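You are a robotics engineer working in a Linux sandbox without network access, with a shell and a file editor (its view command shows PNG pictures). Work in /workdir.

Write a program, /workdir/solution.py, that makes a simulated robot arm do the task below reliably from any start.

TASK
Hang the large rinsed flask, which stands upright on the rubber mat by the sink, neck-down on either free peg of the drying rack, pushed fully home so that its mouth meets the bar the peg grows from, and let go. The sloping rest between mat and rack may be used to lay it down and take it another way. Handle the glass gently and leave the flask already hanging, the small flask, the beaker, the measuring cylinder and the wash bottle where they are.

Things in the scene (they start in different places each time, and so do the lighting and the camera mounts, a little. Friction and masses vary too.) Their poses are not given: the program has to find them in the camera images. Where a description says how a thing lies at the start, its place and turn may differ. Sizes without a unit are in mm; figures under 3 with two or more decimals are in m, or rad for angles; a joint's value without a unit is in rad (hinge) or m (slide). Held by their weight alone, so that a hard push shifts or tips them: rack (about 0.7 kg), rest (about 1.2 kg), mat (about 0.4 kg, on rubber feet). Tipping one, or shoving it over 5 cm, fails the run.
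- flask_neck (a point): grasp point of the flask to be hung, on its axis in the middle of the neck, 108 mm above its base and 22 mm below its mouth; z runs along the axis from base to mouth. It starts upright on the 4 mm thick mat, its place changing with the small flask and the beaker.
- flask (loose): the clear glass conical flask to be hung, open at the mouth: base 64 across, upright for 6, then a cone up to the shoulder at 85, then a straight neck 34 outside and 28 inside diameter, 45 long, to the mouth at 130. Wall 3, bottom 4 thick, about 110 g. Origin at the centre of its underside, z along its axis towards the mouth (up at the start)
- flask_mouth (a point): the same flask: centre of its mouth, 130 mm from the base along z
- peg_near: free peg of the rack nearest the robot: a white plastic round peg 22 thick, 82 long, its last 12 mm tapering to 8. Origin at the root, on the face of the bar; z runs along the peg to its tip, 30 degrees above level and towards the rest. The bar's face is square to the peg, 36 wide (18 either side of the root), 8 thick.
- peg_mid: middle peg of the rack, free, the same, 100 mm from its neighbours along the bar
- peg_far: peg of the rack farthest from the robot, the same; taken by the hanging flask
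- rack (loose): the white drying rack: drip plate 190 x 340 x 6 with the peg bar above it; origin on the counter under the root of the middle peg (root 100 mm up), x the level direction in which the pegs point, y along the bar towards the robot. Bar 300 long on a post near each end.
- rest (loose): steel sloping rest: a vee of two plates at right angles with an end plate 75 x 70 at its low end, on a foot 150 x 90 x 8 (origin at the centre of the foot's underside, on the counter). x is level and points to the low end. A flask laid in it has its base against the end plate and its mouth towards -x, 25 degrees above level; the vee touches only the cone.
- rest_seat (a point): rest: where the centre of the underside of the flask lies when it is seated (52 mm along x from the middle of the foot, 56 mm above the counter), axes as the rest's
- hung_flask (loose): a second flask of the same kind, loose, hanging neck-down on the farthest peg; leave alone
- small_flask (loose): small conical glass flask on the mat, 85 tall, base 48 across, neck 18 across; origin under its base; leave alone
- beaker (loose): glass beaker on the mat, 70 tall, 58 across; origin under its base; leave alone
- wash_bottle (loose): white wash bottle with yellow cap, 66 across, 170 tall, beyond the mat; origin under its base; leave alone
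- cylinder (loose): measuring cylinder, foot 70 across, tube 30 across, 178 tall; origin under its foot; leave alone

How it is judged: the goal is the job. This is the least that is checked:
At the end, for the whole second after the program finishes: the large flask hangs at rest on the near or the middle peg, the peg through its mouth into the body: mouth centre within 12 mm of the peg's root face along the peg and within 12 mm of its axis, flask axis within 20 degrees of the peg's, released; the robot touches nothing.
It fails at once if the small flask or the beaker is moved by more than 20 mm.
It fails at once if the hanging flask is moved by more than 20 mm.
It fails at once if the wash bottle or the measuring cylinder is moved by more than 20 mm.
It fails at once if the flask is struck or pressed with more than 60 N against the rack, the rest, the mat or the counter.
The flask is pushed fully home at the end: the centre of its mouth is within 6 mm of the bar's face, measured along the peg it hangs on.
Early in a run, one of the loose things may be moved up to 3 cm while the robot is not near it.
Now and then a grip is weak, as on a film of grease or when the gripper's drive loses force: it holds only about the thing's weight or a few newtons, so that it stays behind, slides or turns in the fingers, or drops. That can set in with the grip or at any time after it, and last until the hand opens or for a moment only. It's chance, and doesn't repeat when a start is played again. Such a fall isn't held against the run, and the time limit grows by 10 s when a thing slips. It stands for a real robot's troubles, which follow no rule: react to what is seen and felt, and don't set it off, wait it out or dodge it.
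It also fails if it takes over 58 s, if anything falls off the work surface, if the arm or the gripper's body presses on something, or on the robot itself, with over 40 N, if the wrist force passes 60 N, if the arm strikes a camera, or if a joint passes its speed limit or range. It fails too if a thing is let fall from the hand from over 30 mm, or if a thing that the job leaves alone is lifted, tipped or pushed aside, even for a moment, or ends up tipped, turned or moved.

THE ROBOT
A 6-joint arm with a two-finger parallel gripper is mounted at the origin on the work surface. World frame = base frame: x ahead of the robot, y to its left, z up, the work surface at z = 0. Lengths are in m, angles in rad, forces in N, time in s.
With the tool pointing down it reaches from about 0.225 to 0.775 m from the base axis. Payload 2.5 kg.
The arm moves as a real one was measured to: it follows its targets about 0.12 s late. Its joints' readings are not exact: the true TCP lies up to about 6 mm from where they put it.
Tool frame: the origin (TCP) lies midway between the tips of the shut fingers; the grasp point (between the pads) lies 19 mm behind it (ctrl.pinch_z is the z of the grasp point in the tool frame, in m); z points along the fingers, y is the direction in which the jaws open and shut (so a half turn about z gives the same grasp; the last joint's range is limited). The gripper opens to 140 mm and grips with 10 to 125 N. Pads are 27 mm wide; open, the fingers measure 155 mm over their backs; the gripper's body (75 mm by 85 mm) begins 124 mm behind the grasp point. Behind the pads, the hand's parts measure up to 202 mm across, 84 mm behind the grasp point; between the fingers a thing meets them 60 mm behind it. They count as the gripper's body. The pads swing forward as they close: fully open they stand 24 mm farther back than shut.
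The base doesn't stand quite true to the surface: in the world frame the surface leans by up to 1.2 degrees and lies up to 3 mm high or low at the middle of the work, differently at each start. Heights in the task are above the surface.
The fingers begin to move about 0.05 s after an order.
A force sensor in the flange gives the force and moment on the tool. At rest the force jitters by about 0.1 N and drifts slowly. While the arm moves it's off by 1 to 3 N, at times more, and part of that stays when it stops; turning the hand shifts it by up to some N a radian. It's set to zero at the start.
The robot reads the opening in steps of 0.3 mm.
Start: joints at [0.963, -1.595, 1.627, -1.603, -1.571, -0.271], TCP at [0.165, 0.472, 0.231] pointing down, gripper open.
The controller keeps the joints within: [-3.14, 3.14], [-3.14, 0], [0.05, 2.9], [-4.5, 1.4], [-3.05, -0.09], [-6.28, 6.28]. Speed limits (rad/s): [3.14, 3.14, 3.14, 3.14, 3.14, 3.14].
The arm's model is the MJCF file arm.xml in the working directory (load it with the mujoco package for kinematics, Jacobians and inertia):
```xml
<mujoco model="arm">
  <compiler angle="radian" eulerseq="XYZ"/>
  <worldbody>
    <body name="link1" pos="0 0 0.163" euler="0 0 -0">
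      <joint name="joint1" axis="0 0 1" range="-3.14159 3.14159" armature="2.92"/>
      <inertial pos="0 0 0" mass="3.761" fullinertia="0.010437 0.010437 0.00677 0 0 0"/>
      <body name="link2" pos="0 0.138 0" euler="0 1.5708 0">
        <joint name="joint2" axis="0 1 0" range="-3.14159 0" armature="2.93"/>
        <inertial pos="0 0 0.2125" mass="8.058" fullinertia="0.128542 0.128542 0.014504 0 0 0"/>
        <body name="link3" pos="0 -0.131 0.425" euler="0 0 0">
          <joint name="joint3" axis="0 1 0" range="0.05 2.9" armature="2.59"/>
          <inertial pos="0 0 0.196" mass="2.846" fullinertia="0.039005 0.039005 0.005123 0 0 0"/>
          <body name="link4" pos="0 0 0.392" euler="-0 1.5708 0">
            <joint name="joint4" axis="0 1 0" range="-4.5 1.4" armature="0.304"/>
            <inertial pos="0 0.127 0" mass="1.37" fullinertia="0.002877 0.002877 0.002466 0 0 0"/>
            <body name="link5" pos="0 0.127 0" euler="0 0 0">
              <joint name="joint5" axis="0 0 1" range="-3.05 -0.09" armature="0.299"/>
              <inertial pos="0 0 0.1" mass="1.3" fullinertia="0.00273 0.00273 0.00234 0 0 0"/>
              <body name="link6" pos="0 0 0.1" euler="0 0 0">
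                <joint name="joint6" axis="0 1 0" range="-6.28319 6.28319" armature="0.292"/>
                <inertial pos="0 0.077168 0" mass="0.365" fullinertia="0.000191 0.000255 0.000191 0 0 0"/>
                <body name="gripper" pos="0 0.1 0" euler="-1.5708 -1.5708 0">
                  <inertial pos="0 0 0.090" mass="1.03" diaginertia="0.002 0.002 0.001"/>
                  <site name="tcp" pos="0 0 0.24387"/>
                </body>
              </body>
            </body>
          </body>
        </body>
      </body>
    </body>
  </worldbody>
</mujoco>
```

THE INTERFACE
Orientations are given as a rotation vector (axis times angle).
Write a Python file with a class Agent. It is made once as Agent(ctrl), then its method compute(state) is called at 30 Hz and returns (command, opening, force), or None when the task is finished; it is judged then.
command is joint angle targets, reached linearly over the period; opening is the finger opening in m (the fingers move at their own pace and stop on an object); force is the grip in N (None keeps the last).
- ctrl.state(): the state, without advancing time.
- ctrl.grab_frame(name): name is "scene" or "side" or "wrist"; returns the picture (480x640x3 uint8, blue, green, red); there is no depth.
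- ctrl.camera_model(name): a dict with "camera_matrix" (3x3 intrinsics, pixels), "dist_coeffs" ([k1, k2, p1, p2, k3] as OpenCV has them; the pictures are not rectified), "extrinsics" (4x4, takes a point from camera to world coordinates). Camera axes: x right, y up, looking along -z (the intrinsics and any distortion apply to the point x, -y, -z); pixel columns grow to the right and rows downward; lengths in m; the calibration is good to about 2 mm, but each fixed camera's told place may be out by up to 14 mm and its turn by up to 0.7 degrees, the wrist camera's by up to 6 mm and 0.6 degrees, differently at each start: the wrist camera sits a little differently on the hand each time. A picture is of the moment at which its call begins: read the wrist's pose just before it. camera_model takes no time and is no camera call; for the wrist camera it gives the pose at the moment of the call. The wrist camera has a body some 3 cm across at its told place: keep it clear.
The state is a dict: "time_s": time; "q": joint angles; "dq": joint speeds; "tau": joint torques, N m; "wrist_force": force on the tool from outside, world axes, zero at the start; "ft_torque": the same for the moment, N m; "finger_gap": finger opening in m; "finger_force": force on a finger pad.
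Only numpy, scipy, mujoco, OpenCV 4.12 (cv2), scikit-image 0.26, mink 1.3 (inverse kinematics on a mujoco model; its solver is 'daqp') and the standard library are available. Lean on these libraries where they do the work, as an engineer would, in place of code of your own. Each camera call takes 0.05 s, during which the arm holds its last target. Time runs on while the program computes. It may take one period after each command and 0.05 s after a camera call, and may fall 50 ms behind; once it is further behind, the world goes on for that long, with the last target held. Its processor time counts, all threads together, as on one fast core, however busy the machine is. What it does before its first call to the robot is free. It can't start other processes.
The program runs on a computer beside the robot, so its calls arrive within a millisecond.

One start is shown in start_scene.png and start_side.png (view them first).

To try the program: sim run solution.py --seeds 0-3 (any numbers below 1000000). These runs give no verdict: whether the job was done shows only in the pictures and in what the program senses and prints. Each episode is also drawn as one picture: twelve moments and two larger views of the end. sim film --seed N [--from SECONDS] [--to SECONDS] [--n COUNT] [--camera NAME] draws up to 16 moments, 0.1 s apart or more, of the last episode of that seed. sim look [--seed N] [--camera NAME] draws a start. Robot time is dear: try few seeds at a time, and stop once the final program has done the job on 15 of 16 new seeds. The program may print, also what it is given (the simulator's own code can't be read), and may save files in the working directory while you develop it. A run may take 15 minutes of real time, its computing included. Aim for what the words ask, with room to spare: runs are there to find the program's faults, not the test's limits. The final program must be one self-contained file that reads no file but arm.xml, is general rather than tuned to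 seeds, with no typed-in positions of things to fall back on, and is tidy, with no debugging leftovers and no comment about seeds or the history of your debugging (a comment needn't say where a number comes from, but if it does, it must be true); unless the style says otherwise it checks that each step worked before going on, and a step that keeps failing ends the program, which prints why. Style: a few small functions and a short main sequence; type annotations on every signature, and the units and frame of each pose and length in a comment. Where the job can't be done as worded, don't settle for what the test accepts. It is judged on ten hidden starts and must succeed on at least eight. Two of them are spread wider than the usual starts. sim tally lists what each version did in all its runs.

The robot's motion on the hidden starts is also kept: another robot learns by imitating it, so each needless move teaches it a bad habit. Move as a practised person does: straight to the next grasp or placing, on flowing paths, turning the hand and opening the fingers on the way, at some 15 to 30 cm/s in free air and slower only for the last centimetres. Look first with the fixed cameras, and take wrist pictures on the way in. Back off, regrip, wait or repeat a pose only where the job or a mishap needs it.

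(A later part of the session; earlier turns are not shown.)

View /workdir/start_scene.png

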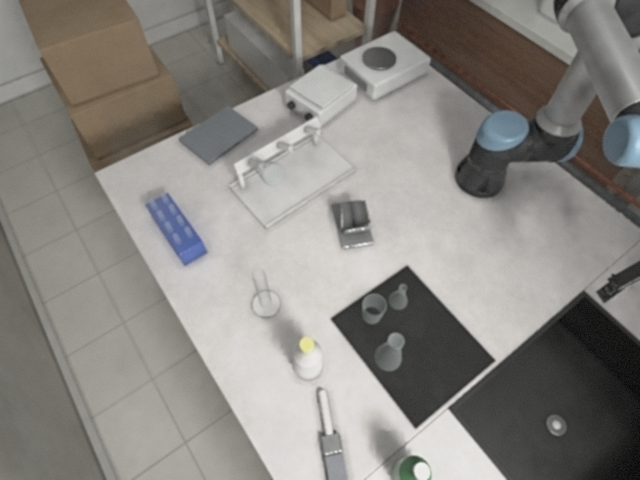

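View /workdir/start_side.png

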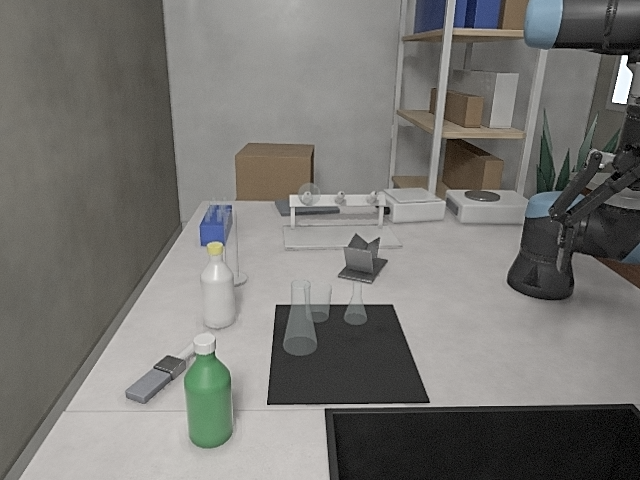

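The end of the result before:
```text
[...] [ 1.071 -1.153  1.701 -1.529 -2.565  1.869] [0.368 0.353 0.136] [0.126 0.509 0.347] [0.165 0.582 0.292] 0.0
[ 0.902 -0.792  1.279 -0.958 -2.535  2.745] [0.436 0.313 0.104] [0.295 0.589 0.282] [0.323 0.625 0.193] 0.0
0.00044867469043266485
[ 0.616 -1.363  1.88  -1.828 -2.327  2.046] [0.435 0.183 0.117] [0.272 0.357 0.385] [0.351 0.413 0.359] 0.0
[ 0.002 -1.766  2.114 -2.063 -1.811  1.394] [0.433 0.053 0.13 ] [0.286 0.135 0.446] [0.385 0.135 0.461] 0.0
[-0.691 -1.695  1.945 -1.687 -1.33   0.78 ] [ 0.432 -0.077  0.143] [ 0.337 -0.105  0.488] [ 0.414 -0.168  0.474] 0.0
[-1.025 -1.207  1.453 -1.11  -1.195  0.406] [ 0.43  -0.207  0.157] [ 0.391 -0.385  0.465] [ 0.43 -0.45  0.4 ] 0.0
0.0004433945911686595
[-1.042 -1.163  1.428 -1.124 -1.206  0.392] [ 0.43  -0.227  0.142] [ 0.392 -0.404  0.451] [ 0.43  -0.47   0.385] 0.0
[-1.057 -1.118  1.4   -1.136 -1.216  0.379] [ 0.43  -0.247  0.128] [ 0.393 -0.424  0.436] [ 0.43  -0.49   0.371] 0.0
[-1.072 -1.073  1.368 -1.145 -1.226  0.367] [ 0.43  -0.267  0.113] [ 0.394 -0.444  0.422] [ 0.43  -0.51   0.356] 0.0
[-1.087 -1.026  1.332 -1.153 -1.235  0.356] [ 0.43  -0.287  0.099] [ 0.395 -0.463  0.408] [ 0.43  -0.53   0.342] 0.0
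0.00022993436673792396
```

```bash
cd /workdir; (sed '/^if __name__/,$d' dev/kin.py; cat <<'E'
import pickle
class Agent:
    def __init__(s,c): s.c=c; s.g=s.main(); s.L=[]; s.log=[]
    def compute(s,st):
        s.st=st; r=next(s.g,None); s.log.append((st,r))
        if r is None: pickle.dump((s.L,s.log),open('data/e.pkl','wb'))
        return r
    def snap(s,n='wrist'):
        st=s.c.state(); s.L.append((n,st,s.c.camera_model(n),s.c.grab_frame(n)))
    def go(s,B,dur,op,pics=()):
        n=int(dur*30); P=line(s.T,B,1001)
        for i in range(1,n+1):
            u=i/n; s.q=ik(P[int(round(1000*u*u*(3-2*u)))],s.q); yield s.q,op,40
            if i in [int(p*n) for p in pics]: s.snap()
        s.T=B
    def main(s):
        s.q=s.st['q']; s.T=fk(s.q); p=np.array([.48,.167,.109]); s.snap()
        yield from s.go(hand(p+[-.03,.08,.11],-70,35),3,.09,(.6,.8))
        yield from s.go(s.T,.5,.09,(1,))
        yield from s.go(hand(p+[-.015,.04,.04],-70,15),1.5,.09,(.5,))
        yield from s.go(s.T,.5,.09,(1,))
        yield from s.go(hand(p,-70,15),1.,.09)
        yield from s.go(s.T,.5,.09,(1,))
        yield from s.go(s.T,1.2,.0,(1,)); s.snap('side'); s.snap('scene')
        yield from s.go(hand(p+[0,0,.14],-70,15),1.,.0,(1,))
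        yield from s.go(hand((.43,-.19,.19),-85,135),4,0,(.3,.4,.5,.6,.7,.8))
        yield from s.go(s.T,.5,0,(1,)); s.snap('side'); s.snap('scene')
E
) > dev/ex.py; sim run dev/ex.py --seeds 1
cat > dev/v.py <<'E'
import pickle,cv2,numpy as np
np.set_printoptions(precision=3,suppress=True,linewidth=150)
L,log=pickle.load(open('data/e.pkl','rb'))
I=[l[3] for l in L][1:]; I+=[0*I[0]]*(-len(I)%3)
R=[np.hstack(I[i:i+3]) for i in range(0,len(I),3)]
cv2.imwrite('pics/a.png',np.vstack(R[:3]));cv2.imwrite('pics/b.png',np.vstack(R[3:]))
for st,r in log[::4]: print(round(st['time_s'],2),st['wrist_force'],st['ft_torque'],round(st['finger_gap'],4),round(st['finger_force'],1))
E
python dev/v.py
```

View /workdir/pics/a.png

View /workdir/pics/b.png

```text
seed 1: ran (16.0 s)
  peaks (forces smoothed over 0.04 s; joint_speed as a share of its limit): {'wrist_N': 4.95, 'joint_speed': 0.39}
seed 1 drawn, picture: /workdir/pics/film_13_1.png
1 run
0.0 [0. 0. 0.] [0.007 0.005 0.003] 0.1399 0.0
0.18 [ 0.18   0.656 -0.284] [0.04  0.006 0.004] 0.1219 0.0
0.32 [-0.104  0.615  0.415] [0.02  0.023 0.002] 0.0909 0.0
0.45 [-0.634  0.506  0.489] [0.044 0.074 0.008] 0.0901 0.0
0.58 [-0.374  1.387  0.371] [0.029 0.138 0.005] 0.0901 0.0
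0.72 [-0.8    0.029 -0.847] [0.028 0.222 0.015] 0.0901 0.0
0.85 [-1.962 -0.51   0.121] [0.054 0.311 0.008] 0.0901 0.0
0.98 [-1.646 -0.449  0.402] [0.084 0.427 0.002] 0.0901 0.0
1.12 [-3.142 -0.437 -0.042] [0.137 0.543 0.013] 0.0901 0.0
1.25 [-3.154 -0.206  0.609] [0.205 0.653 0.004] 0.0901 0.0
1.38 [-2.883  0.731  0.811] [ 0.301  0.75  -0.018] 0.0901 0.0
1.52 [-4.414 -0.288  0.4  ] [ 0.416  0.82  -0.015] 0.0901 0.0
1.65 [-5.705  2.049 -0.669] [ 0.541  0.893 -0.021] 0.0901 0.0
1.78 [-6.332  1.731 -0.003] [ 0.672  0.919 -0.033] 0.0901 0.0
1.97 [-6.514  3.027 -0.366] [ 0.827  0.968 -0.055] 0.0901 0.0
2.1 [-6.228  2.577 -1.029] [ 0.952  0.906 -0.067] 0.0901 0.0
2.23 [-4.457  3.076 -2.021] [ 1.071  0.847 -0.067] 0.0901 0.0
2.37 [-5.498  3.588 -1.502] [ 1.182  0.774 -0.063] 0.0901 0.0
2.5 [-5.568  4.28  -2.043] [ 1.276  0.703 -0.062] 0.0901 0.0
2.68 [-6.436  3.631 -1.528] [ 1.337  0.68  -0.132] 0.0901 0.0
2.82 [-6.371  4.052 -1.618] [ 1.391  0.587 -0.098] 0.0901 0.0
2.95 [-6.416  4.362 -2.324] [ 1.419  0.505 -0.079] 0.0901 0.0
3.08 [-5.751  4.651 -3.033] [ 1.446  0.466 -0.063] 0.0901 0.0
3.22 [-5.112  4.96  -2.66 ] [ 1.462  0.447 -0.079] 0.0901 0.0
3.35 [-5.927  4.576 -2.489] [ 1.465  0.473 -0.108] 0.0901 0.0
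3.48 [-5.78   5.186 -2.506] [ 1.462  0.473 -0.11 ] 0.0901 0.0
3.62 [-5.741  5.202 -2.635] [ 1.472  0.472 -0.109] 0.0901 0.0
3.8 [-5.636  5.124 -2.459] [ 1.434  0.461 -0.114] 0.0901 0.0
3.93 [-6.068  5.191 -2.489] [ 1.435  0.474 -0.101] 0.0901 0.0
4.07 [-5.323  5.698 -2.272] [ 1.459  0.477 -0.116] 0.0901 0.0
4.2 [-5.821  4.417 -2.376] [ 1.493  0.486 -0.116] 0.0901 0.0
4.33 [-5.917  4.71  -2.12 ] [ 1.535  0.5   -0.105] 0.0901 0.0
4.52 [-5.209  4.936 -4.065] [ 1.74   0.563 -0.126] 0.0901 0.0
4.65 [-5.012  4.283 -2.397] [ 1.584  0.494 -0.1  ] 0.0901 0.0
4.78 [-5.441  4.519 -3.549] [ 1.654  0.524 -0.101] 0.0901 0.0
4.92 [-5.835  4.868 -3.964] [ 1.695  0.539 -0.097] 0.0901 0.0
5.05 [-6.218  4.718 -3.629] [ 1.722  0.545 -0.101] 0.0901 0.0
5.18 [-5.615  4.843 -3.203] [ 1.742  0.558 -0.087] 0.0901 0.0
5.32 [-5.616  4.698 -3.394] [ 1.751  0.549 -0.085] 0.0901 0.0
5.45 [-5.704  4.532 -3.406] [ 1.706  0.548 -0.098] 0.0901 0.0
5.58 [-5.812  4.784 -3.115] [ 1.707  0.537 -0.083] 0.0901 0.0
5.72 [-5.689  4.779 -3.246] [ 1.706  0.544 -0.089] 0.0901 0.0
5.9 [-5.881  5.083 -3.08 ] [ 1.698  0.534 -0.101] 0.0901 0.0
6.03 [-5.712  4.457 -2.67 ] [ 1.68   0.522 -0.084] 0.0901 0.0
6.17 [-5.698  4.555 -3.375] [ 1.698  0.523 -0.098] 0.0901 0.0
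6.3 [-5.434  4.87  -3.896] [ 1.69   0.53  -0.092] 0.0901 0.0
6.43 [-4.98   5.546 -3.356] [ 1.71   0.53  -0.096] 0.0901 0.0
6.57 [-5.622  5.198 -3.652] [ 1.725  0.539 -0.097] 0.0901 0.0
6.7 [-6.351  3.626 -3.371] [ 1.734  0.538 -0.103] 0.0901 0.0
6.83 [-5.564  4.847 -4.384] [ 1.738  0.552 -0.098] 0.0901 0.0
6.97 [-5.21   4.882 -3.305] [ 1.712  0.538 -0.096] 0.0901 0.0
7.1 [-5.197  4.739 -3.589] [ 1.714  0.546 -0.086] 0.0901 0.0
7.23 [-5.177  4.743 -3.468] [ 1.705  0.544 -0.089] 0.0901 0.0
7.42 [-5.419  4.616 -3.663] [ 1.712  0.541 -0.093] 0.0877 0.0
7.55 [-5.171  4.712 -3.56 ] [ 1.718  0.545 -0.093] 0.0551 0.0
7.68 [-5.221  4.319 -4.802] [ 2.138  0.703 -0.102] 0.0326 41.8
7.82 [-1.658  4.918 -3.688] [ 1.998 -0.385  1.785] 0.0318 38.4
7.95 [-5.5    4.555 -3.912] [ 1.74   0.613 -0.126] 0.0313 39.9
8.08 [-5.398  4.478 -3.704] [ 1.741  0.603 -0.115] 0.0313 39.9
8.22 [-5.495  4.73  -4.006] [ 1.755  0.608 -0.119] 0.0313 39.9
8.35 [-5.461  4.537 -3.836] [ 1.745  0.609 -0.118] 0.0313 39.9
8.48 [-5.421  4.546 -3.966] [ 1.745  0.603 -0.113] 0.0313 39.9
8.77 [-5.221  4.394 -4.53 ] [ 1.959  0.674 -0.115] 0.0313 39.9
8.9 [-5.908  4.231 -6.546] [ 2.287  0.755 -0.101] 0.0313 39.8
9.03 [-5.41   4.315 -6.519] [ 2.257  0.739 -0.107] 0.0313 39.8
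9.17 [-5.739  4.659 -5.969] [ 2.207  0.723 -0.106] 0.0313 39.8
9.3 [-4.933  5.223 -5.293] [ 2.167  0.711 -0.096] 0.0313 39.8
9.43 [-5.473  4.798 -4.594] [ 2.105  0.69  -0.091] 0.0313 39.8
9.57 [-5.318  4.885 -4.22 ] [ 2.062  0.669 -0.092] 0.0313 39.8
9.7 [-5.273  4.663 -3.976] [ 2.011  0.648 -0.109] 0.0313 39.8
9.88 [-5.765  4.594 -5.419] [ 2.155  0.698 -0.094] 0.0313 39.9
10.02 [-5.54   5.327 -5.75 ] [ 2.18   0.708 -0.077] 0.0313 39.9
10.15 [-5.162  4.929 -4.516] [ 2.142  0.694 -0.094] 0.0313 39.9
10.28 [-4.837  4.67  -4.818] [ 2.12   0.693 -0.098] 0.0313 39.9
10.42 [-5.613  5.282 -5.14 ] [ 2.084  0.67  -0.092] 0.0313 39.8
10.55 [-5.454  4.498 -5.198] [ 2.039  0.653 -0.106] 0.0313 39.8
10.68 [-5.978  4.612 -4.356] [ 1.989  0.643 -0.089] 0.0313 39.8
10.82 [-6.261  6.404 -4.492] [ 1.906  0.631 -0.098] 0.0313 39.8
10.95 [-5.257  6.318 -3.075] [ 1.822  0.596 -0.113] 0.0313 39.5
11.13 [-5.696  6.27  -4.268] [ 1.766  0.56  -0.081] 0.0313 39.4
11.27 [-5.092  5.505 -3.518] [ 1.52   0.525 -0.106] 0.0313 39.4
11.4 [-5.09   5.045 -4.182] [ 1.351  0.48  -0.113] 0.0313 39.4
11.58 [-5.79   6.492 -3.023] [ 1.276  0.451 -0.08 ] 0.0313 39.4
11.72 [-5.139  4.247 -2.276] [ 0.962  0.378 -0.101] 0.0313 39.4
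11.85 [-5.993  5.057 -1.154] [ 0.72   0.335 -0.106] 0.0313 39.4
12.03 [-4.551  5.472 -1.884] [ 0.604  0.291 -0.088] 0.0313 39.4
12.17 [-5.208  5.5   -2.506] [ 0.255  0.226 -0.103] 0.0313 39.4
12.3 [-4.359  4.357 -0.933] [-0.026  0.198 -0.085] 0.0313 39.4
12.48 [-5.946  5.483 -0.911] [-0.115  0.157 -0.082] 0.0313 39.4
12.62 [-4.445  4.31  -0.565] [-0.458  0.114 -0.077] 0.0313 39.4
12.75 [-5.861  2.591 -0.405] [-0.728  0.078 -0.072] 0.0313 39.4
12.93 [-4.062  4.763 -0.031] [-0.78   0.046 -0.063] 0.0313 39.4
13.07 [-4.814  3.253 -0.708] [-1.089  0.009 -0.055] 0.0313 39.4
13.2 [-4.933  2.986 -0.122] [-1.278 -0.019 -0.045] 0.0313 39.4
13.38 [-4.852  4.019 -0.789] [-1.288 -0.045 -0.04 ] 0.0313 39.4
13.52 [-4.664  2.546 -1.138] [-1.514 -0.059 -0.025] 0.0313 39.4
13.65 [-3.966  2.452 -1.291] [-1.616 -0.085 -0.017] 0.0313 39.4
13.78 [-4.734  1.933 -0.96 ] [-1.684 -0.085 -0.016] 0.0313 39.4
13.92 [-4.849  2.227 -1.032] [-1.763 -0.092 -0.022] 0.0313 39.4
14.05 [-4.37   1.982 -0.559] [-1.777 -0.103 -0.01 ] 0.0313 39.4
14.18 [-4.083  2.166 -0.471] [-1.769 -0.096 -0.014] 0.0313 39.4
14.32 [-4.707  2.353 -0.843] [-1.76  -0.1   -0.009] 0.0313 39.4
14.45 [-4.921  2.453 -0.726] [-1.752 -0.097 -0.019] 0.0313 39.4
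```

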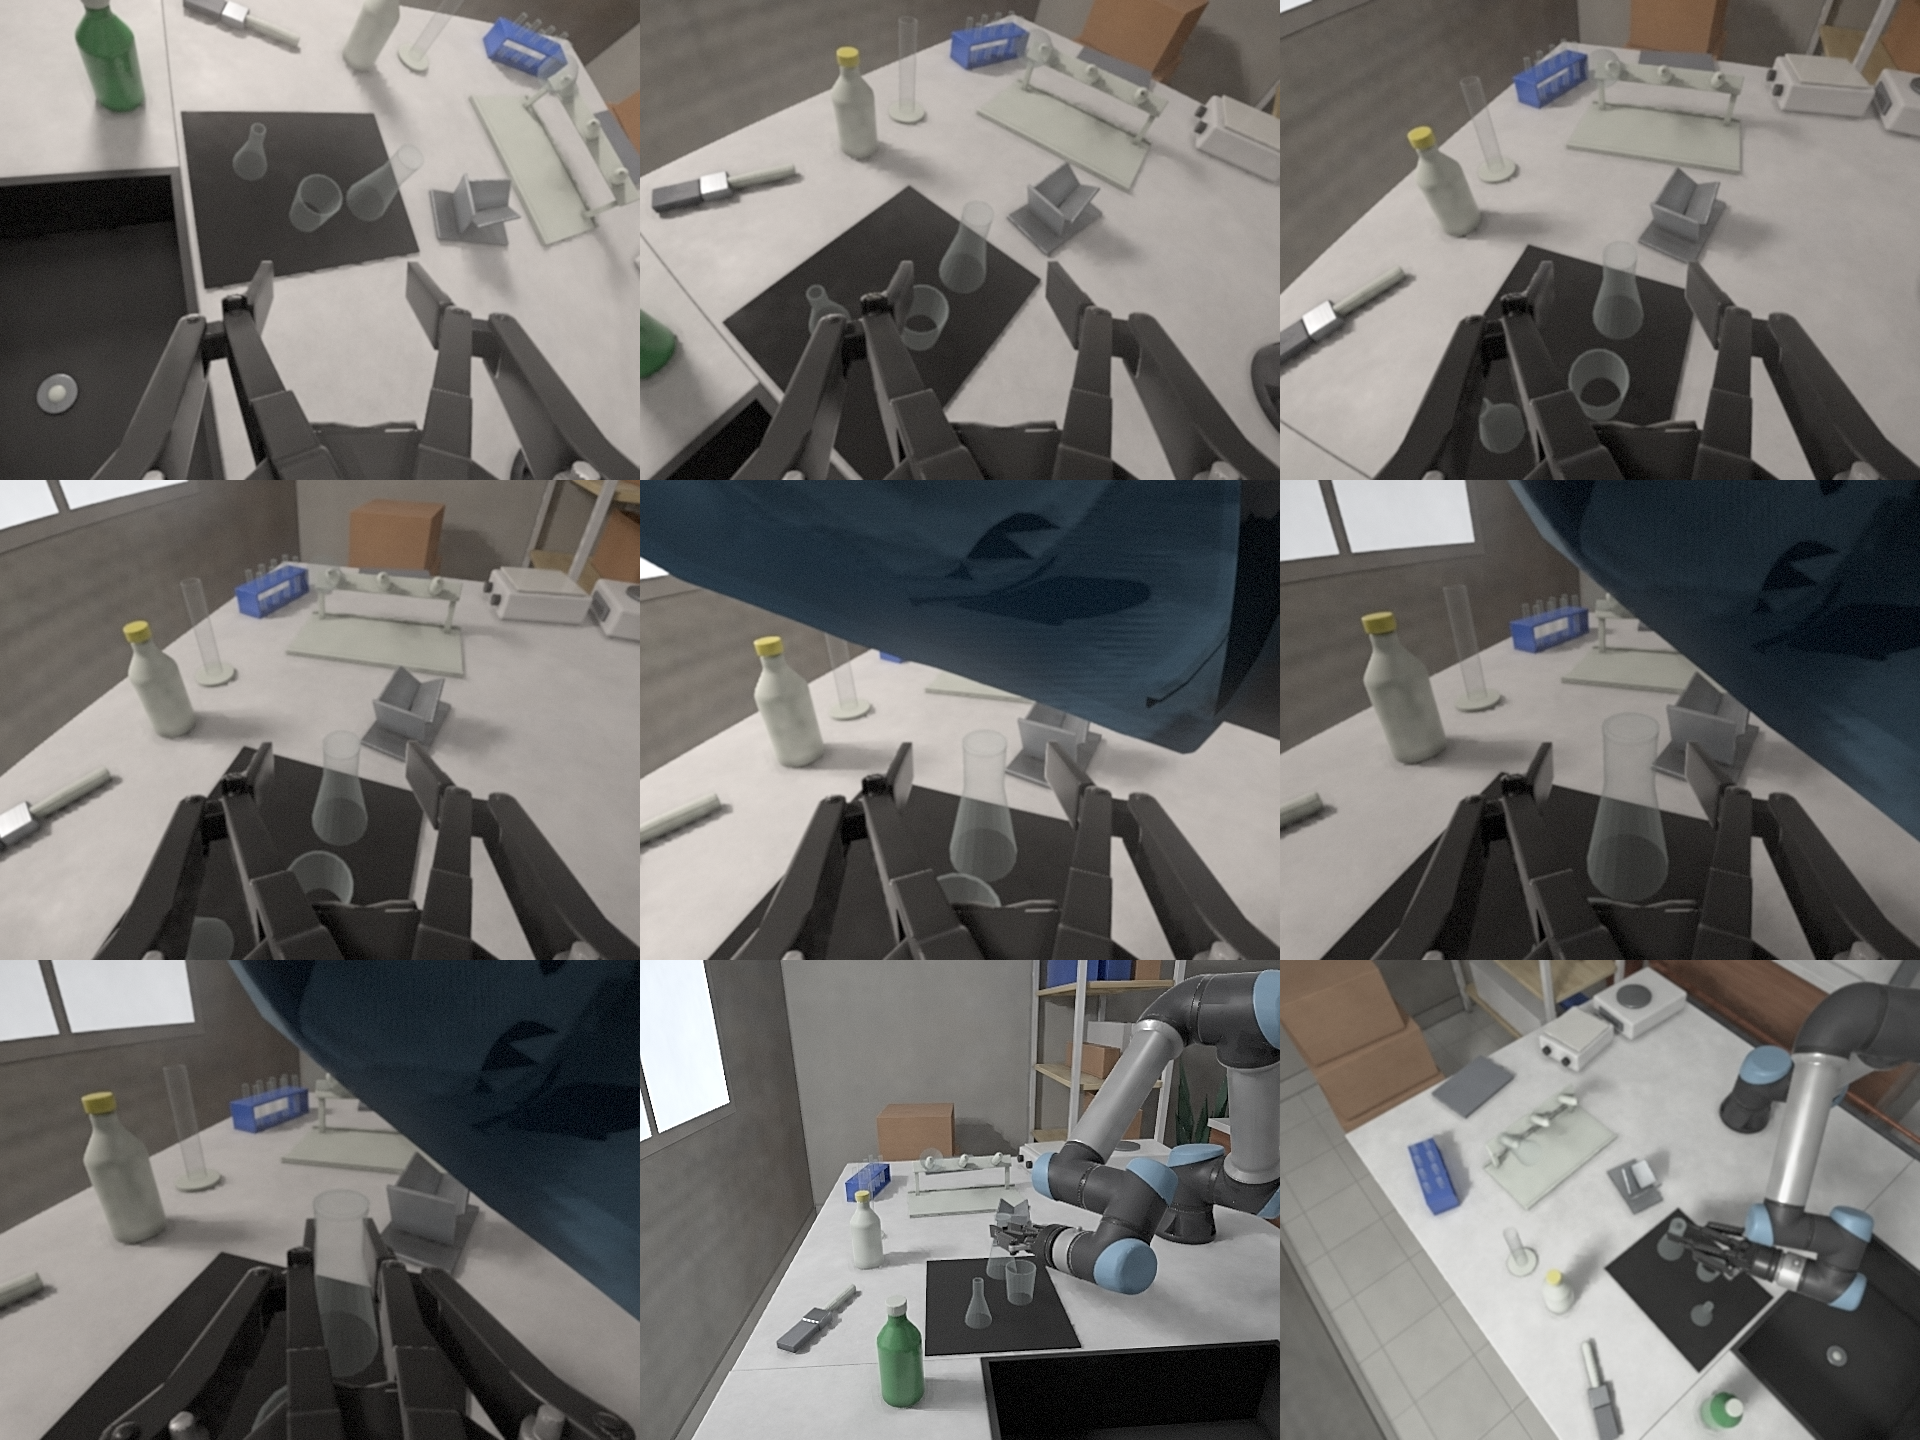

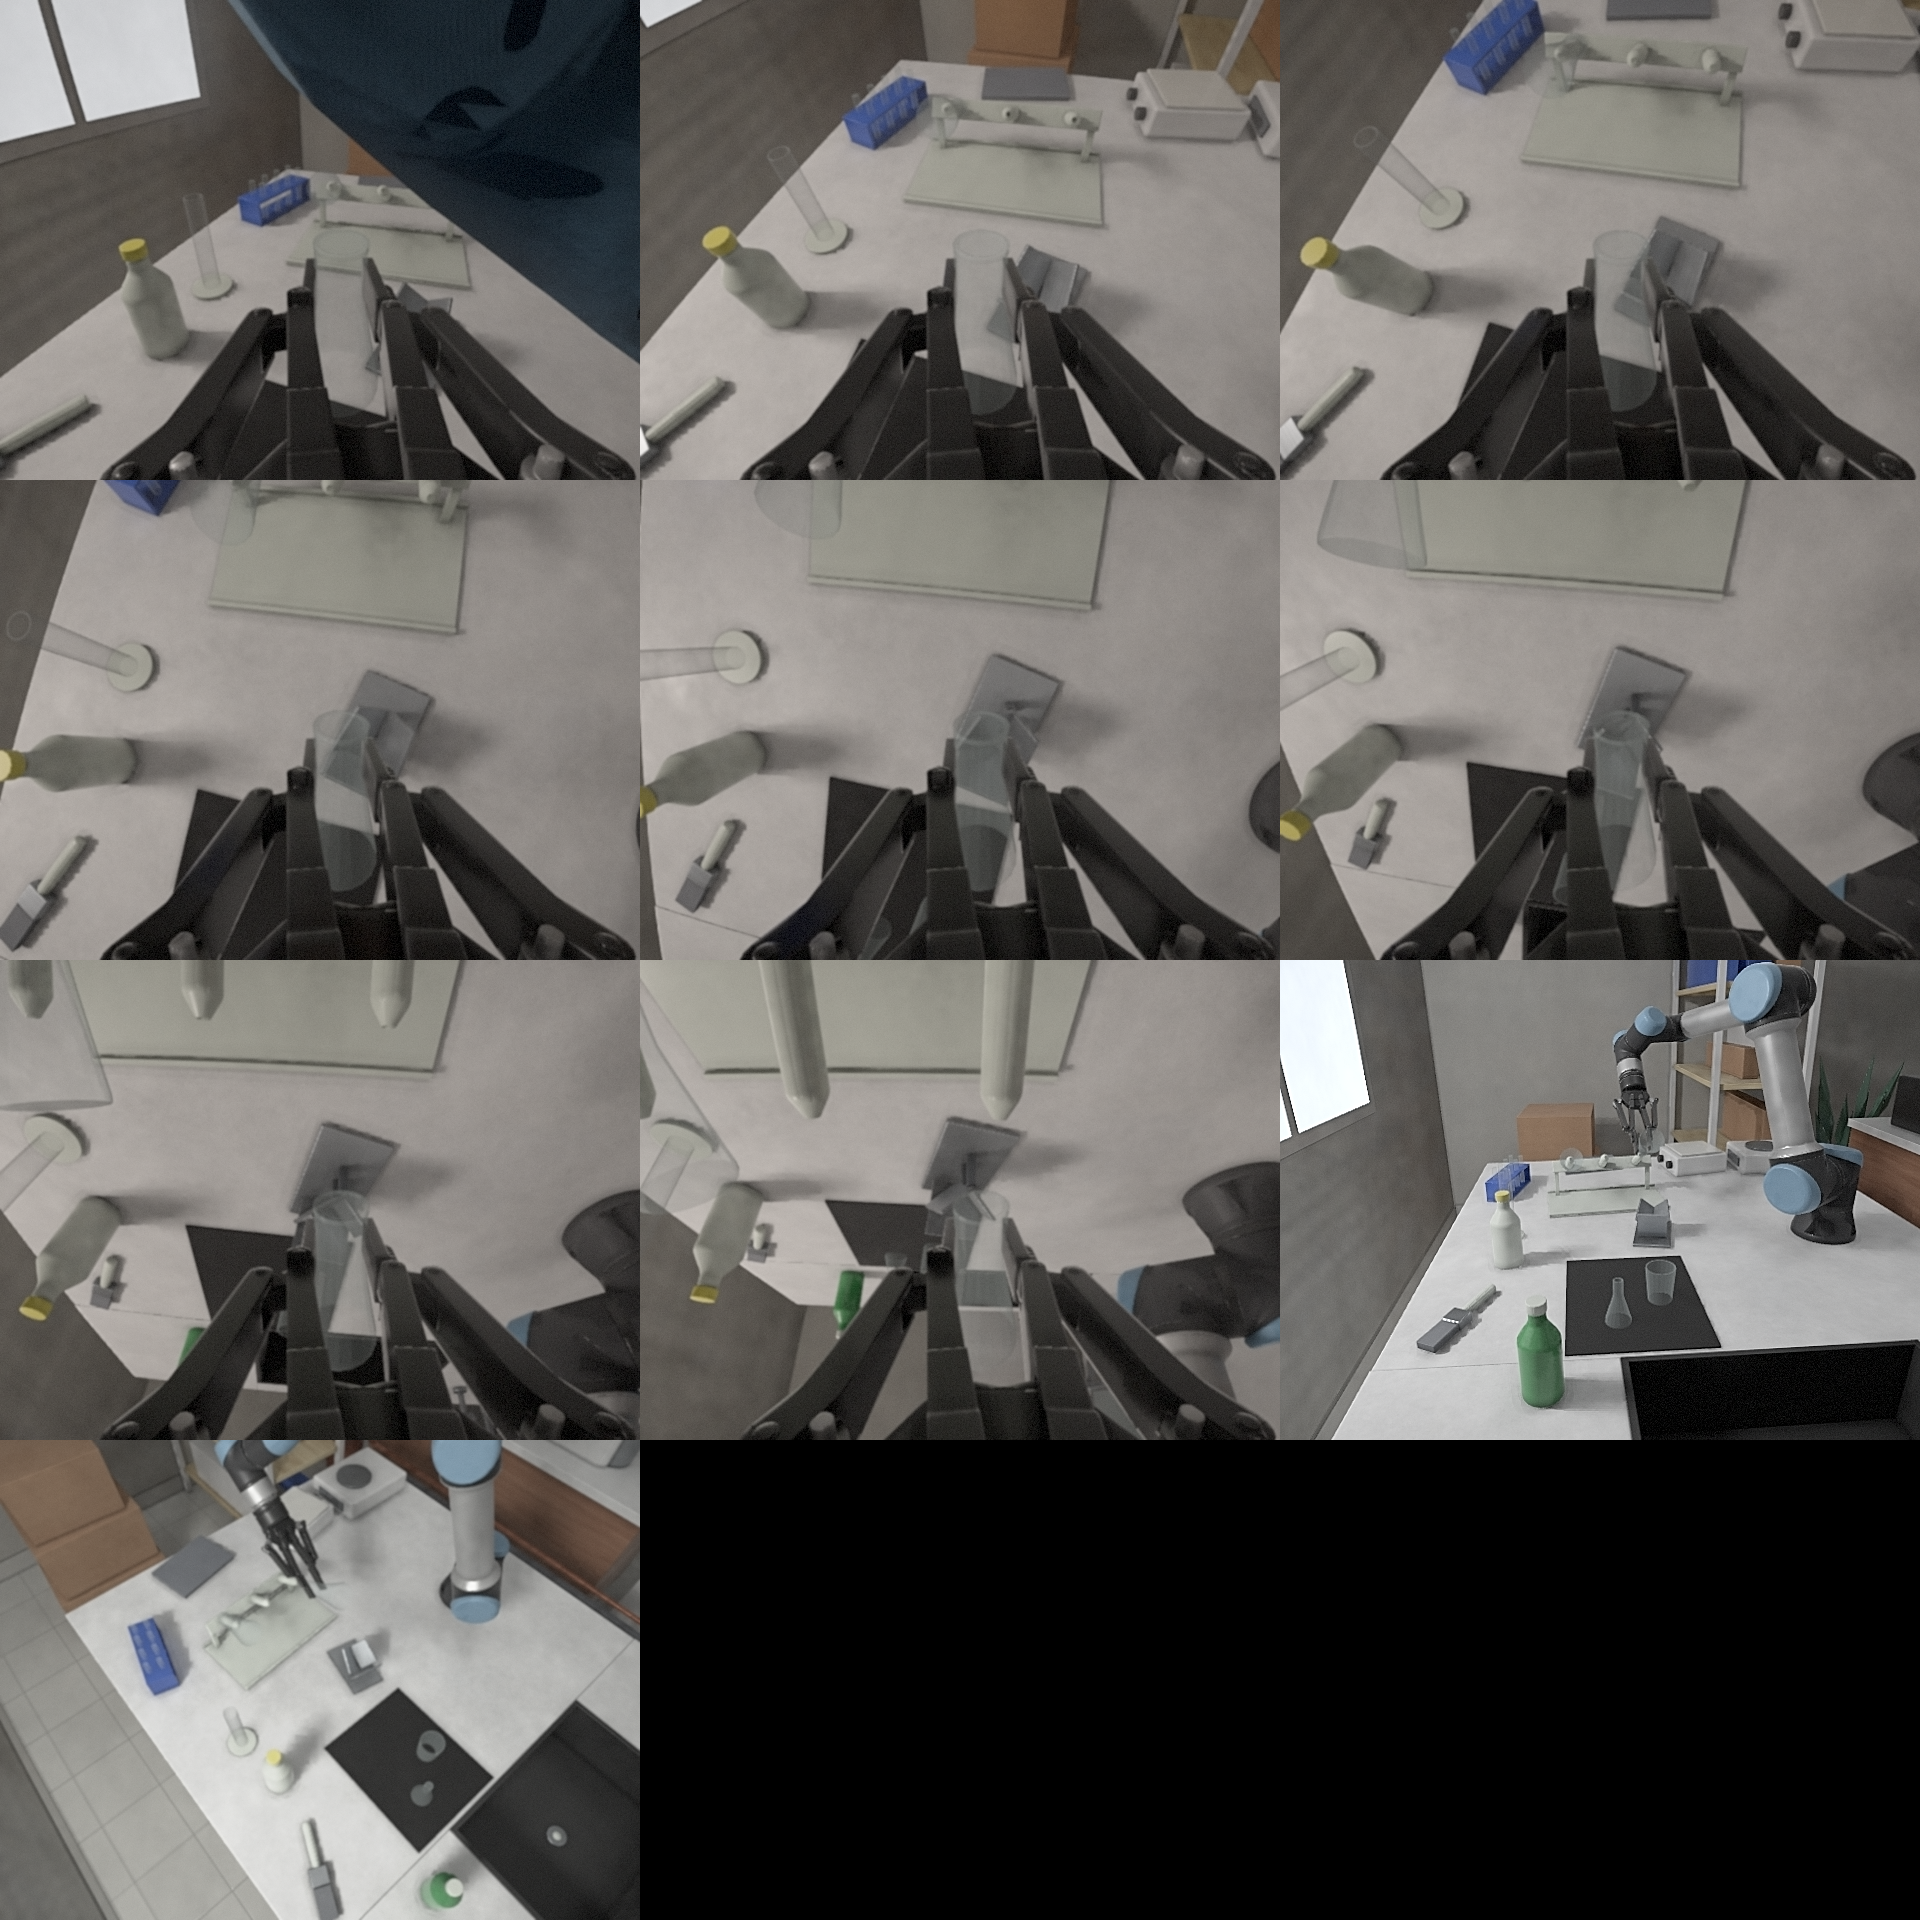

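```bash
cd /workdir; cp data/e.pkl data/e1.pkl; cat > dev/k2.py <<'E'
from kin import *
q0=np.array([0.963, -1.595, 1.627, -1.603, -1.571, -0.271])
def clr(q):
    T=fk(q);c=T[:3,:3]@[.0843,-.0151,-.2247]+T[:3,3];l=C.data.xmat[4].reshape(3,3).T@(c-C.data.xpos[4]);return np.hypot(l[0],l[2]),l[1]
for p in [(.48,.17,.109),(.42,.13,.109),(.61,.14,.109),(.61,.38,.109),(.43,.36,.109)]:
  print(p)
  for pitch in (15,20):
   for dh in (-130,-120,-110,-100,-90,-80,-70,-60,-50):
    h=np.degrees(np.arctan2(p[1],p[0]))+dh;q=q0;A=fk(q);mn=1;Q=[]
    for T in line(A,hand(p,h,pitch),81): q=ik(T,q);mn=min(mn,clr(q)[0]);Q.append(q)
    print(pitch,dh,round(h),q,np.round(clr(q),3),round(mn,3),np.abs(fk(q)-T).max().round(4),C.data.xpos[4],np.abs(np.diff(Q,axis=0)).max().round(3))
E
python dev/k2.py
```

```text
(0.48, 0.17, 0.109)
15 -130 -110 [ 0.487 -0.656  1.008 -0.696 -2.267 -3.367] [0.073 0.025] 0.073 0.0 [0.619 0.336 0.287] 0.059
15 -120 -100 [ 0.54  -0.742  1.174 -0.817 -2.38   2.857] [0.059 0.014] 0.05 0.0 [0.57  0.35  0.286] 0.045
15 -110 -90 [ 0.589 -0.831  1.348 -0.961 -2.495  2.778] [0.045 0.005] 0.042 0.0 [0.518 0.354 0.283] 0.045
15 -100 -80 [ 0.632 -0.926  1.533 -1.145 -2.612  2.666] [ 0.035 -0.002] 0.035 0.0 [0.462 0.347 0.279] 0.046
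15 -90 -70 [ 0.667 -1.022  1.733 -1.407 -2.726  2.489] [ 0.043 -0.008] 0.043 0.0 [0.403 0.326 0.27 ] 0.048
15 -80 -60 [ 0.691 -1.104  1.955 -1.843 -2.827  2.173] [ 0.075 -0.01 ] 0.075 0.0 [0.342 0.292 0.248] 0.053
15 -70 -50 [ 0.701 -1.1    2.172 -2.599 -2.88   1.616] [ 0.122 -0.01 ] 0.122 0.0 [0.286 0.251 0.197] 0.046
15 -60 -40 [ 0.692 -0.984  2.284 -3.441 -2.829  0.978] [ 0.161 -0.005] 0.161 0.0 [0.257 0.222 0.139] 0.029
15 -50 -30 [ 0.653 -0.917  2.36  -3.964 -2.68   0.568] [0.181 0.006] 0.181 0.0 [0.241 0.193 0.112] 0.04
20 -130 -110 [ 0.479 -0.723  1.072 -0.805 -2.252 -3.441] [0.072 0.021] 0.072 0.0 [0.606 0.323 0.31 ] 0.059
20 -120 -100 [ 0.531 -0.805  1.231 -0.933 -2.36   2.766] [0.059 0.011] 0.053 0.0 [0.558 0.336 0.308] 0.043
20 -110 -90 [ 0.579 -0.893  1.4   -1.088 -2.469  2.667] [0.046 0.001] 0.046 0.0 [0.506 0.339 0.304] 0.042
20 -100 -80 [ 0.62  -0.985  1.581 -1.289 -2.577  2.53 ] [ 0.042 -0.006] 0.042 0.0 [0.451 0.331 0.297] 0.042
20 -90 -70 [ 0.653 -1.076  1.775 -1.569 -2.677  2.328] [ 0.054 -0.012] 0.054 0.0 [0.395 0.31  0.285] 0.042
20 -80 -60 [ 0.675 -1.148  1.981 -1.991 -2.759  2.013] [ 0.084 -0.014] 0.084 0.0 [0.338 0.279 0.26 ] 0.044
20 -70 -50 [ 0.683 -1.155  2.172 -2.604 -2.792  1.553] [ 0.123 -0.014] 0.123 0.0 [0.288 0.244 0.218] 0.037
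20 -60 -40 [ 0.672 -1.092  2.301 -3.263 -2.745  1.053] [ 0.156 -0.008] 0.156 0.0 [0.258 0.214 0.174] 0.026
20 -50 -30 [ 0.632 -1.04   2.394 -3.752 -2.612  0.671] [0.177 0.004] 0.177 0.0 [0.237 0.182 0.147] 0.035
(0.42, 0.13, 0.109)
15 -130 -113 [ 0.462 -0.812  1.301 -0.829 -2.253 -3.361] [0.075 0.026] 0.075 0.0 [0.568 0.291 0.287] 0.058
15 -120 -103 [ 0.522 -0.881  1.43  -0.926 -2.36   2.868] [0.062 0.016] 0.052 0.0 [0.521 0.308 0.286] 0.044
15 -110 -93 [ 0.577 -0.956  1.571 -1.044 -2.47   2.798] [0.048 0.007] 0.044 0.0 [0.47  0.314 0.284] 0.044
15 -100 -83 [ 0.627 -1.039  1.726 -1.196 -2.581  2.7  ] [ 0.037 -0.   ] 0.037 0.0 [0.416 0.31  0.28 ] 0.044
15 -90 -73 [ 0.669 -1.126  1.898 -1.41  -2.693  2.552] [ 0.038 -0.006] 0.038 0.0 [0.359 0.293 0.273] 0.044
15 -80 -63 [ 0.702 -1.21   2.094 -1.757 -2.797  2.299] [ 0.062 -0.01 ] 0.062 0.0 [0.3   0.263 0.257] 0.047
15 -70 -53 [ 0.72  -1.232  2.31  -2.392 -2.871  1.836] [ 0.105 -0.011] 0.105 0.0 [0.241 0.221 0.218] 0.046
15 -60 -43 [ 0.717 -1.091  2.458 -3.316 -2.859  1.178] [ 0.151 -0.008] 0.151 0.0 [0.203 0.186 0.156] 0.027
15 -50 -33 [ 0.683 -0.953  2.526 -4.002 -2.735  0.671] [0.176 0.001] 0.176 0.0 [0.186 0.16  0.117] 0.044
20 -130 -113 [ 0.453 -0.876  1.351 -0.926 -2.238 -3.433] [0.074 0.023] 0.074 0.0 [0.555 0.278 0.31 ] 0.058
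20 -120 -103 [ 0.512 -0.944  1.477 -1.03  -2.342  2.78 ] [0.061 0.012] 0.055 0.0 [0.508 0.294 0.308] 0.042
20 -110 -93 [ 0.566 -1.019  1.616 -1.16  -2.446  2.69 ] [0.049 0.003] 0.048 0.0 [0.458 0.299 0.305] 0.041
20 -100 -83 [ 0.614 -1.101  1.769 -1.328 -2.55   2.569] [ 0.041 -0.004] 0.041 0.0 [0.405 0.294 0.299] 0.04
20 -90 -73 [ 0.654 -1.186  1.938 -1.562 -2.65   2.395] [ 0.049 -0.01 ] 0.049 0.0 [0.35  0.277 0.289] 0.04
20 -80 -63 [ 0.684 -1.261  2.125 -1.916 -2.737  2.126] [ 0.073 -0.014] 0.073 0.0 [0.293 0.248 0.27 ] 0.04
20 -70 -53 [ 0.699 -1.283  2.316 -2.467 -2.789  1.717] [ 0.11  -0.014] 0.11 0.0 [0.241 0.212 0.234] 0.036
20 -60 -43 [ 0.694 -1.204  2.464 -3.172 -2.77   1.206] [ 0.146 -0.011] 0.146 0.0 [0.205 0.18  0.187] 0.024
20 -50 -33 [ 0.657 -1.101  2.56  -3.773 -2.659  0.767] [ 0.172 -0.001] 0.172 0.0 [0.183 0.15  0.152] 0.039
(0.61, 0.14, 0.109)
15 -130 -117 [ 0.354 -0.178  0.05  -0.237 -2.294 -3.386] [0.07  0.022] 0.07 0.0125 [0.755 0.286 0.289] 0.119
15 -120 -107 [ 0.397 -0.409  0.529 -0.516 -2.406  2.841] [0.056 0.012] 0.047 0.0 [0.716 0.308 0.285] 0.07
15 -110 -97 [ 0.438 -0.571  0.856 -0.751 -2.528  2.751] [0.042 0.003] 0.04 0.0 [0.662 0.317 0.282] 0.049
15 -100 -87 [ 0.472 -0.706  1.133 -1.007 -2.65   2.617] [ 0.035 -0.004] 0.035 0.0 [0.603 0.315 0.277] 0.049
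15 -90 -77 [ 0.498 -0.829  1.402 -1.356 -2.766  2.394] [ 0.052 -0.009] 0.052 0.0 [0.538 0.301 0.264] 0.053
15 -80 -67 [ 0.514 -0.918  1.673 -1.926 -2.857  1.986] [ 0.092 -0.011] 0.092 0.0 [0.47  0.273 0.232] 0.059
15 -70 -57 [ 0.516 -0.901  1.877 -2.761 -2.873  1.348] [ 0.141 -0.009] 0.141 0.0 [0.417 0.245 0.172] 0.043
15 -60 -47 [ 0.501 -0.841  1.969 -3.441 -2.783  0.796] [ 0.17  -0.002] 0.17 0.0 [0.393 0.223 0.126] 0.031
15 -50 -37 [ 0.463 -0.831  2.062 -3.83  -2.616  0.48 ] [0.186 0.011] 0.186 0.0 [0.37  0.192 0.107] 0.038
20 -130 -117 [ 0.345 -0.279  0.203 -0.387 -2.269 -3.452] [0.07 0.02] 0.07 0.0 [0.75  0.277 0.31 ] 0.089
20 -120 -107 [ 0.389 -0.496  0.646 -0.67  -2.384  2.747] [0.056 0.009] 0.051 0.0 [0.702 0.295 0.307] 0.057
20 -110 -97 [ 0.428 -0.639  0.935 -0.903 -2.499  2.634] [ 0.044 -0.001] 0.044 0.0 [0.648 0.304 0.302] 0.044
20 -100 -87 [ 0.461 -0.765  1.195 -1.17  -2.61   2.475] [ 0.043 -0.008] 0.043 0.0 [0.591 0.301 0.294] 0.044
20 -90 -77 [ 0.486 -0.877  1.448 -1.527 -2.709  2.232] [ 0.063 -0.013] 0.063 0.0 [0.529 0.287 0.278] 0.046
20 -80 -67 [ 0.5   -0.954  1.69  -2.038 -2.779  1.857] [ 0.098 -0.015] 0.098 0.0 [0.467 0.263 0.247] 0.048
20 -70 -57 [ 0.501 -0.961  1.878 -2.686 -2.785  1.36 ] [ 0.136 -0.012] 0.136 0.0 [0.419 0.238 0.2  ] 0.037
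20 -60 -47 [ 0.485 -0.933  1.995 -3.255 -2.707  0.902] [ 0.164 -0.005] 0.164 0.0 [0.389 0.213 0.162] 0.028
20 -50 -37 [ 0.447 -0.926  2.096 -3.642 -2.558  0.584] [0.182 0.009] 0.182 0.0 [0.365 0.183 0.142] 0.034
(0.61, 0.38, 0.109)
15 -130 -98 [ 0.688 -0.194  0.05  -0.384 -2.388  2.784] [0.056 0.01 ] 0.052 0.1423 [0.617 0.517 0.301] 0.215
15 -120 -88 [ 0.72  -0.182  0.05  -0.386 -2.477  2.745] [0.046 0.005] 0.045 0.0844 [0.602 0.537 0.292] 0.182
15 -110 -78 [ 0.748 -0.171  0.05  -0.387 -2.559  2.711] [0.039 0.001] 0.039 0.0165 [0.587 0.555 0.283] 0.205
15 -100 -68 [ 0.776 -0.463  0.663 -0.81  -2.673  2.584] [ 0.037 -0.005] 0.037 0.0 [0.541 0.54  0.275] 0.071
15 -90 -58 [ 0.797 -0.645  1.063 -1.263 -2.788  2.328] [ 0.059 -0.01 ] 0.059 0.0 [0.483 0.504 0.259] 0.062
15 -80 -48 [ 0.809 -0.755  1.394 -1.93  -2.869  1.86 ] [ 0.103 -0.011] 0.103 0.0 [0.426 0.456 0.221] 0.064
15 -70 -38 [ 0.808 -0.748  1.594 -2.768 -2.862  1.206] [ 0.149 -0.008] 0.149 0.0 [0.39  0.418 0.159] 0.036
15 -60 -28 [ 0.791 -0.721  1.69  -3.357 -2.754  0.715] [0.174 0.   ] 0.174 0.0 [0.375 0.39  0.12 ] 0.028
15 -50 -18 [ 0.755 -0.736  1.8   -3.695 -2.582  0.442] [0.188 0.014] 0.188 0.0 [0.363 0.351 0.106] 0.032
20 -130 -98 [ 0.678 -0.216  0.05  -0.455 -2.349  2.725] [0.059 0.009] 0.056 0.1213 [0.62  0.508 0.319] 0.159
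20 -120 -88 [ 0.71  -0.205  0.05  -0.464 -2.436  2.67 ] [0.049 0.003] 0.049 0.0642 [0.605 0.529 0.31 ] 0.184
20 -110 -78 [ 0.738 -0.243  0.151 -0.532 -2.516  2.613] [ 0.043 -0.002] 0.043 0.0 [0.589 0.545 0.301] 0.181
20 -100 -68 [ 0.766 -0.535  0.762 -0.998 -2.629  2.438] [ 0.045 -0.009] 0.045 0.0 [0.534 0.523 0.292] 0.059
20 -90 -58 [ 0.786 -0.692  1.116 -1.437 -2.727  2.169] [ 0.069 -0.014] 0.069 0.0 [0.479 0.489 0.273] 0.051
20 -80 -48 [ 0.797 -0.788  1.404 -2.01  -2.787  1.759] [ 0.106 -0.014] 0.106 0.0 [0.428 0.448 0.238] 0.05
20 -70 -38 [ 0.795 -0.808  1.6   -2.659 -2.776  1.255] [ 0.143 -0.011] 0.143 0.0 [0.393 0.411 0.191] 0.034
20 -60 -28 [ 0.778 -0.802  1.722 -3.177 -2.684  0.831] [ 0.168 -0.003] 0.168 0.0 [0.375 0.379 0.157] 0.025
20 -50 -18 [ 0.742 -0.818  1.834 -3.521 -2.53   0.545] [0.185 0.012] 0.185 0.0 [0.362 0.341 0.14 ] 0.029
(0.43, 0.36, 0.109)
15 -130 -90 [ 0.834 -0.509  0.723 -0.56  -2.276  2.911] [0.072 0.024] 0.056 0.0 [0.502 0.563 0.287] 0.046
15 -120 -80 [ 0.883 -0.62   0.943 -0.713 -2.393  2.849] [0.058 0.013] 0.048 0.0 [0.45  0.559 0.286] 0.046
15 -110 -70 [ 0.928 -0.728  1.156 -0.883 -2.511  2.765] [0.043 0.004] 0.041 0.0 [0.398 0.544 0.283] 0.047
15 -100 -60 [ 0.967 -0.835  1.37  -1.093 -2.631  2.643] [ 0.035 -0.003] 0.035 0.0 [0.348 0.516 0.278] 0.049
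15 -90 -50 [ 0.997 -0.94   1.596 -1.392 -2.746  2.445] [ 0.047 -0.008] 0.047 0.0 [0.299 0.475 0.267] 0.054
15 -80 -40 [ 1.017 -1.024  1.839 -1.89  -2.843  2.086] [ 0.083 -0.011] 0.083 0.0 [0.252 0.42  0.241] 0.062
15 -70 -30 [ 1.023 -1.01   2.05  -2.697 -2.879  1.483] [ 0.132 -0.01 ] 0.132 0.0 [0.215 0.366 0.185] 0.046
15 -60 -20 [ 1.01  -0.919  2.148 -3.461 -2.807  0.881] [ 0.166 -0.004] 0.166 0.0 [0.201 0.333 0.132] 0.027
15 -50 -10 [ 0.972 -0.884  2.232 -3.912 -2.648  0.521] [0.183 0.008] 0.183 0.0 [0.195 0.298 0.109] 0.035
20 -130 -90 [ 0.827 -0.584  0.81  -0.684 -2.26   2.837] [0.071 0.021] 0.059 0.0 [0.494 0.547 0.31 ] 0.044
20 -120 -80 [ 0.875 -0.687  1.013 -0.839 -2.372  2.757] [0.057 0.01 ] 0.052 0.0 [0.443 0.542 0.307] 0.044
20 -110 -70 [ 0.918 -0.79   1.216 -1.019 -2.483  2.652] [0.045 0.   ] 0.045 0.0 [0.393 0.525 0.303] 0.044
20 -100 -60 [ 0.955 -0.893  1.423 -1.246 -2.593  2.504] [ 0.042 -0.007] 0.042 0.0 [0.343 0.498 0.296] 0.045
20 -90 -50 [ 0.984 -0.99   1.639 -1.559 -2.693  2.283] [ 0.058 -0.012] 0.058 0.0 [0.296 0.458 0.282] 0.047
20 -80 -40 [ 1.003 -1.063  1.86  -2.024 -2.77   1.938] [ 0.091 -0.015] 0.091 0.0 [0.253 0.409 0.254] 0.049
20 -70 -30 [ 1.007 -1.068  2.049 -2.66  -2.79   1.457] [ 0.13  -0.013] 0.13 0.0 [0.22  0.361 0.209] 0.038
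20 -60 -20 [ 0.993 -1.02   2.17  -3.277 -2.727  0.975] [ 0.16  -0.007] 0.16 0.0 [0.203 0.324 0.167] 0.024
20 -50 -10 [ 0.953 -0.992  2.266 -3.711 -2.585  0.625] [0.18  0.006] 0.18 0.0 [0.195 0.287 0.144] 0.031
```

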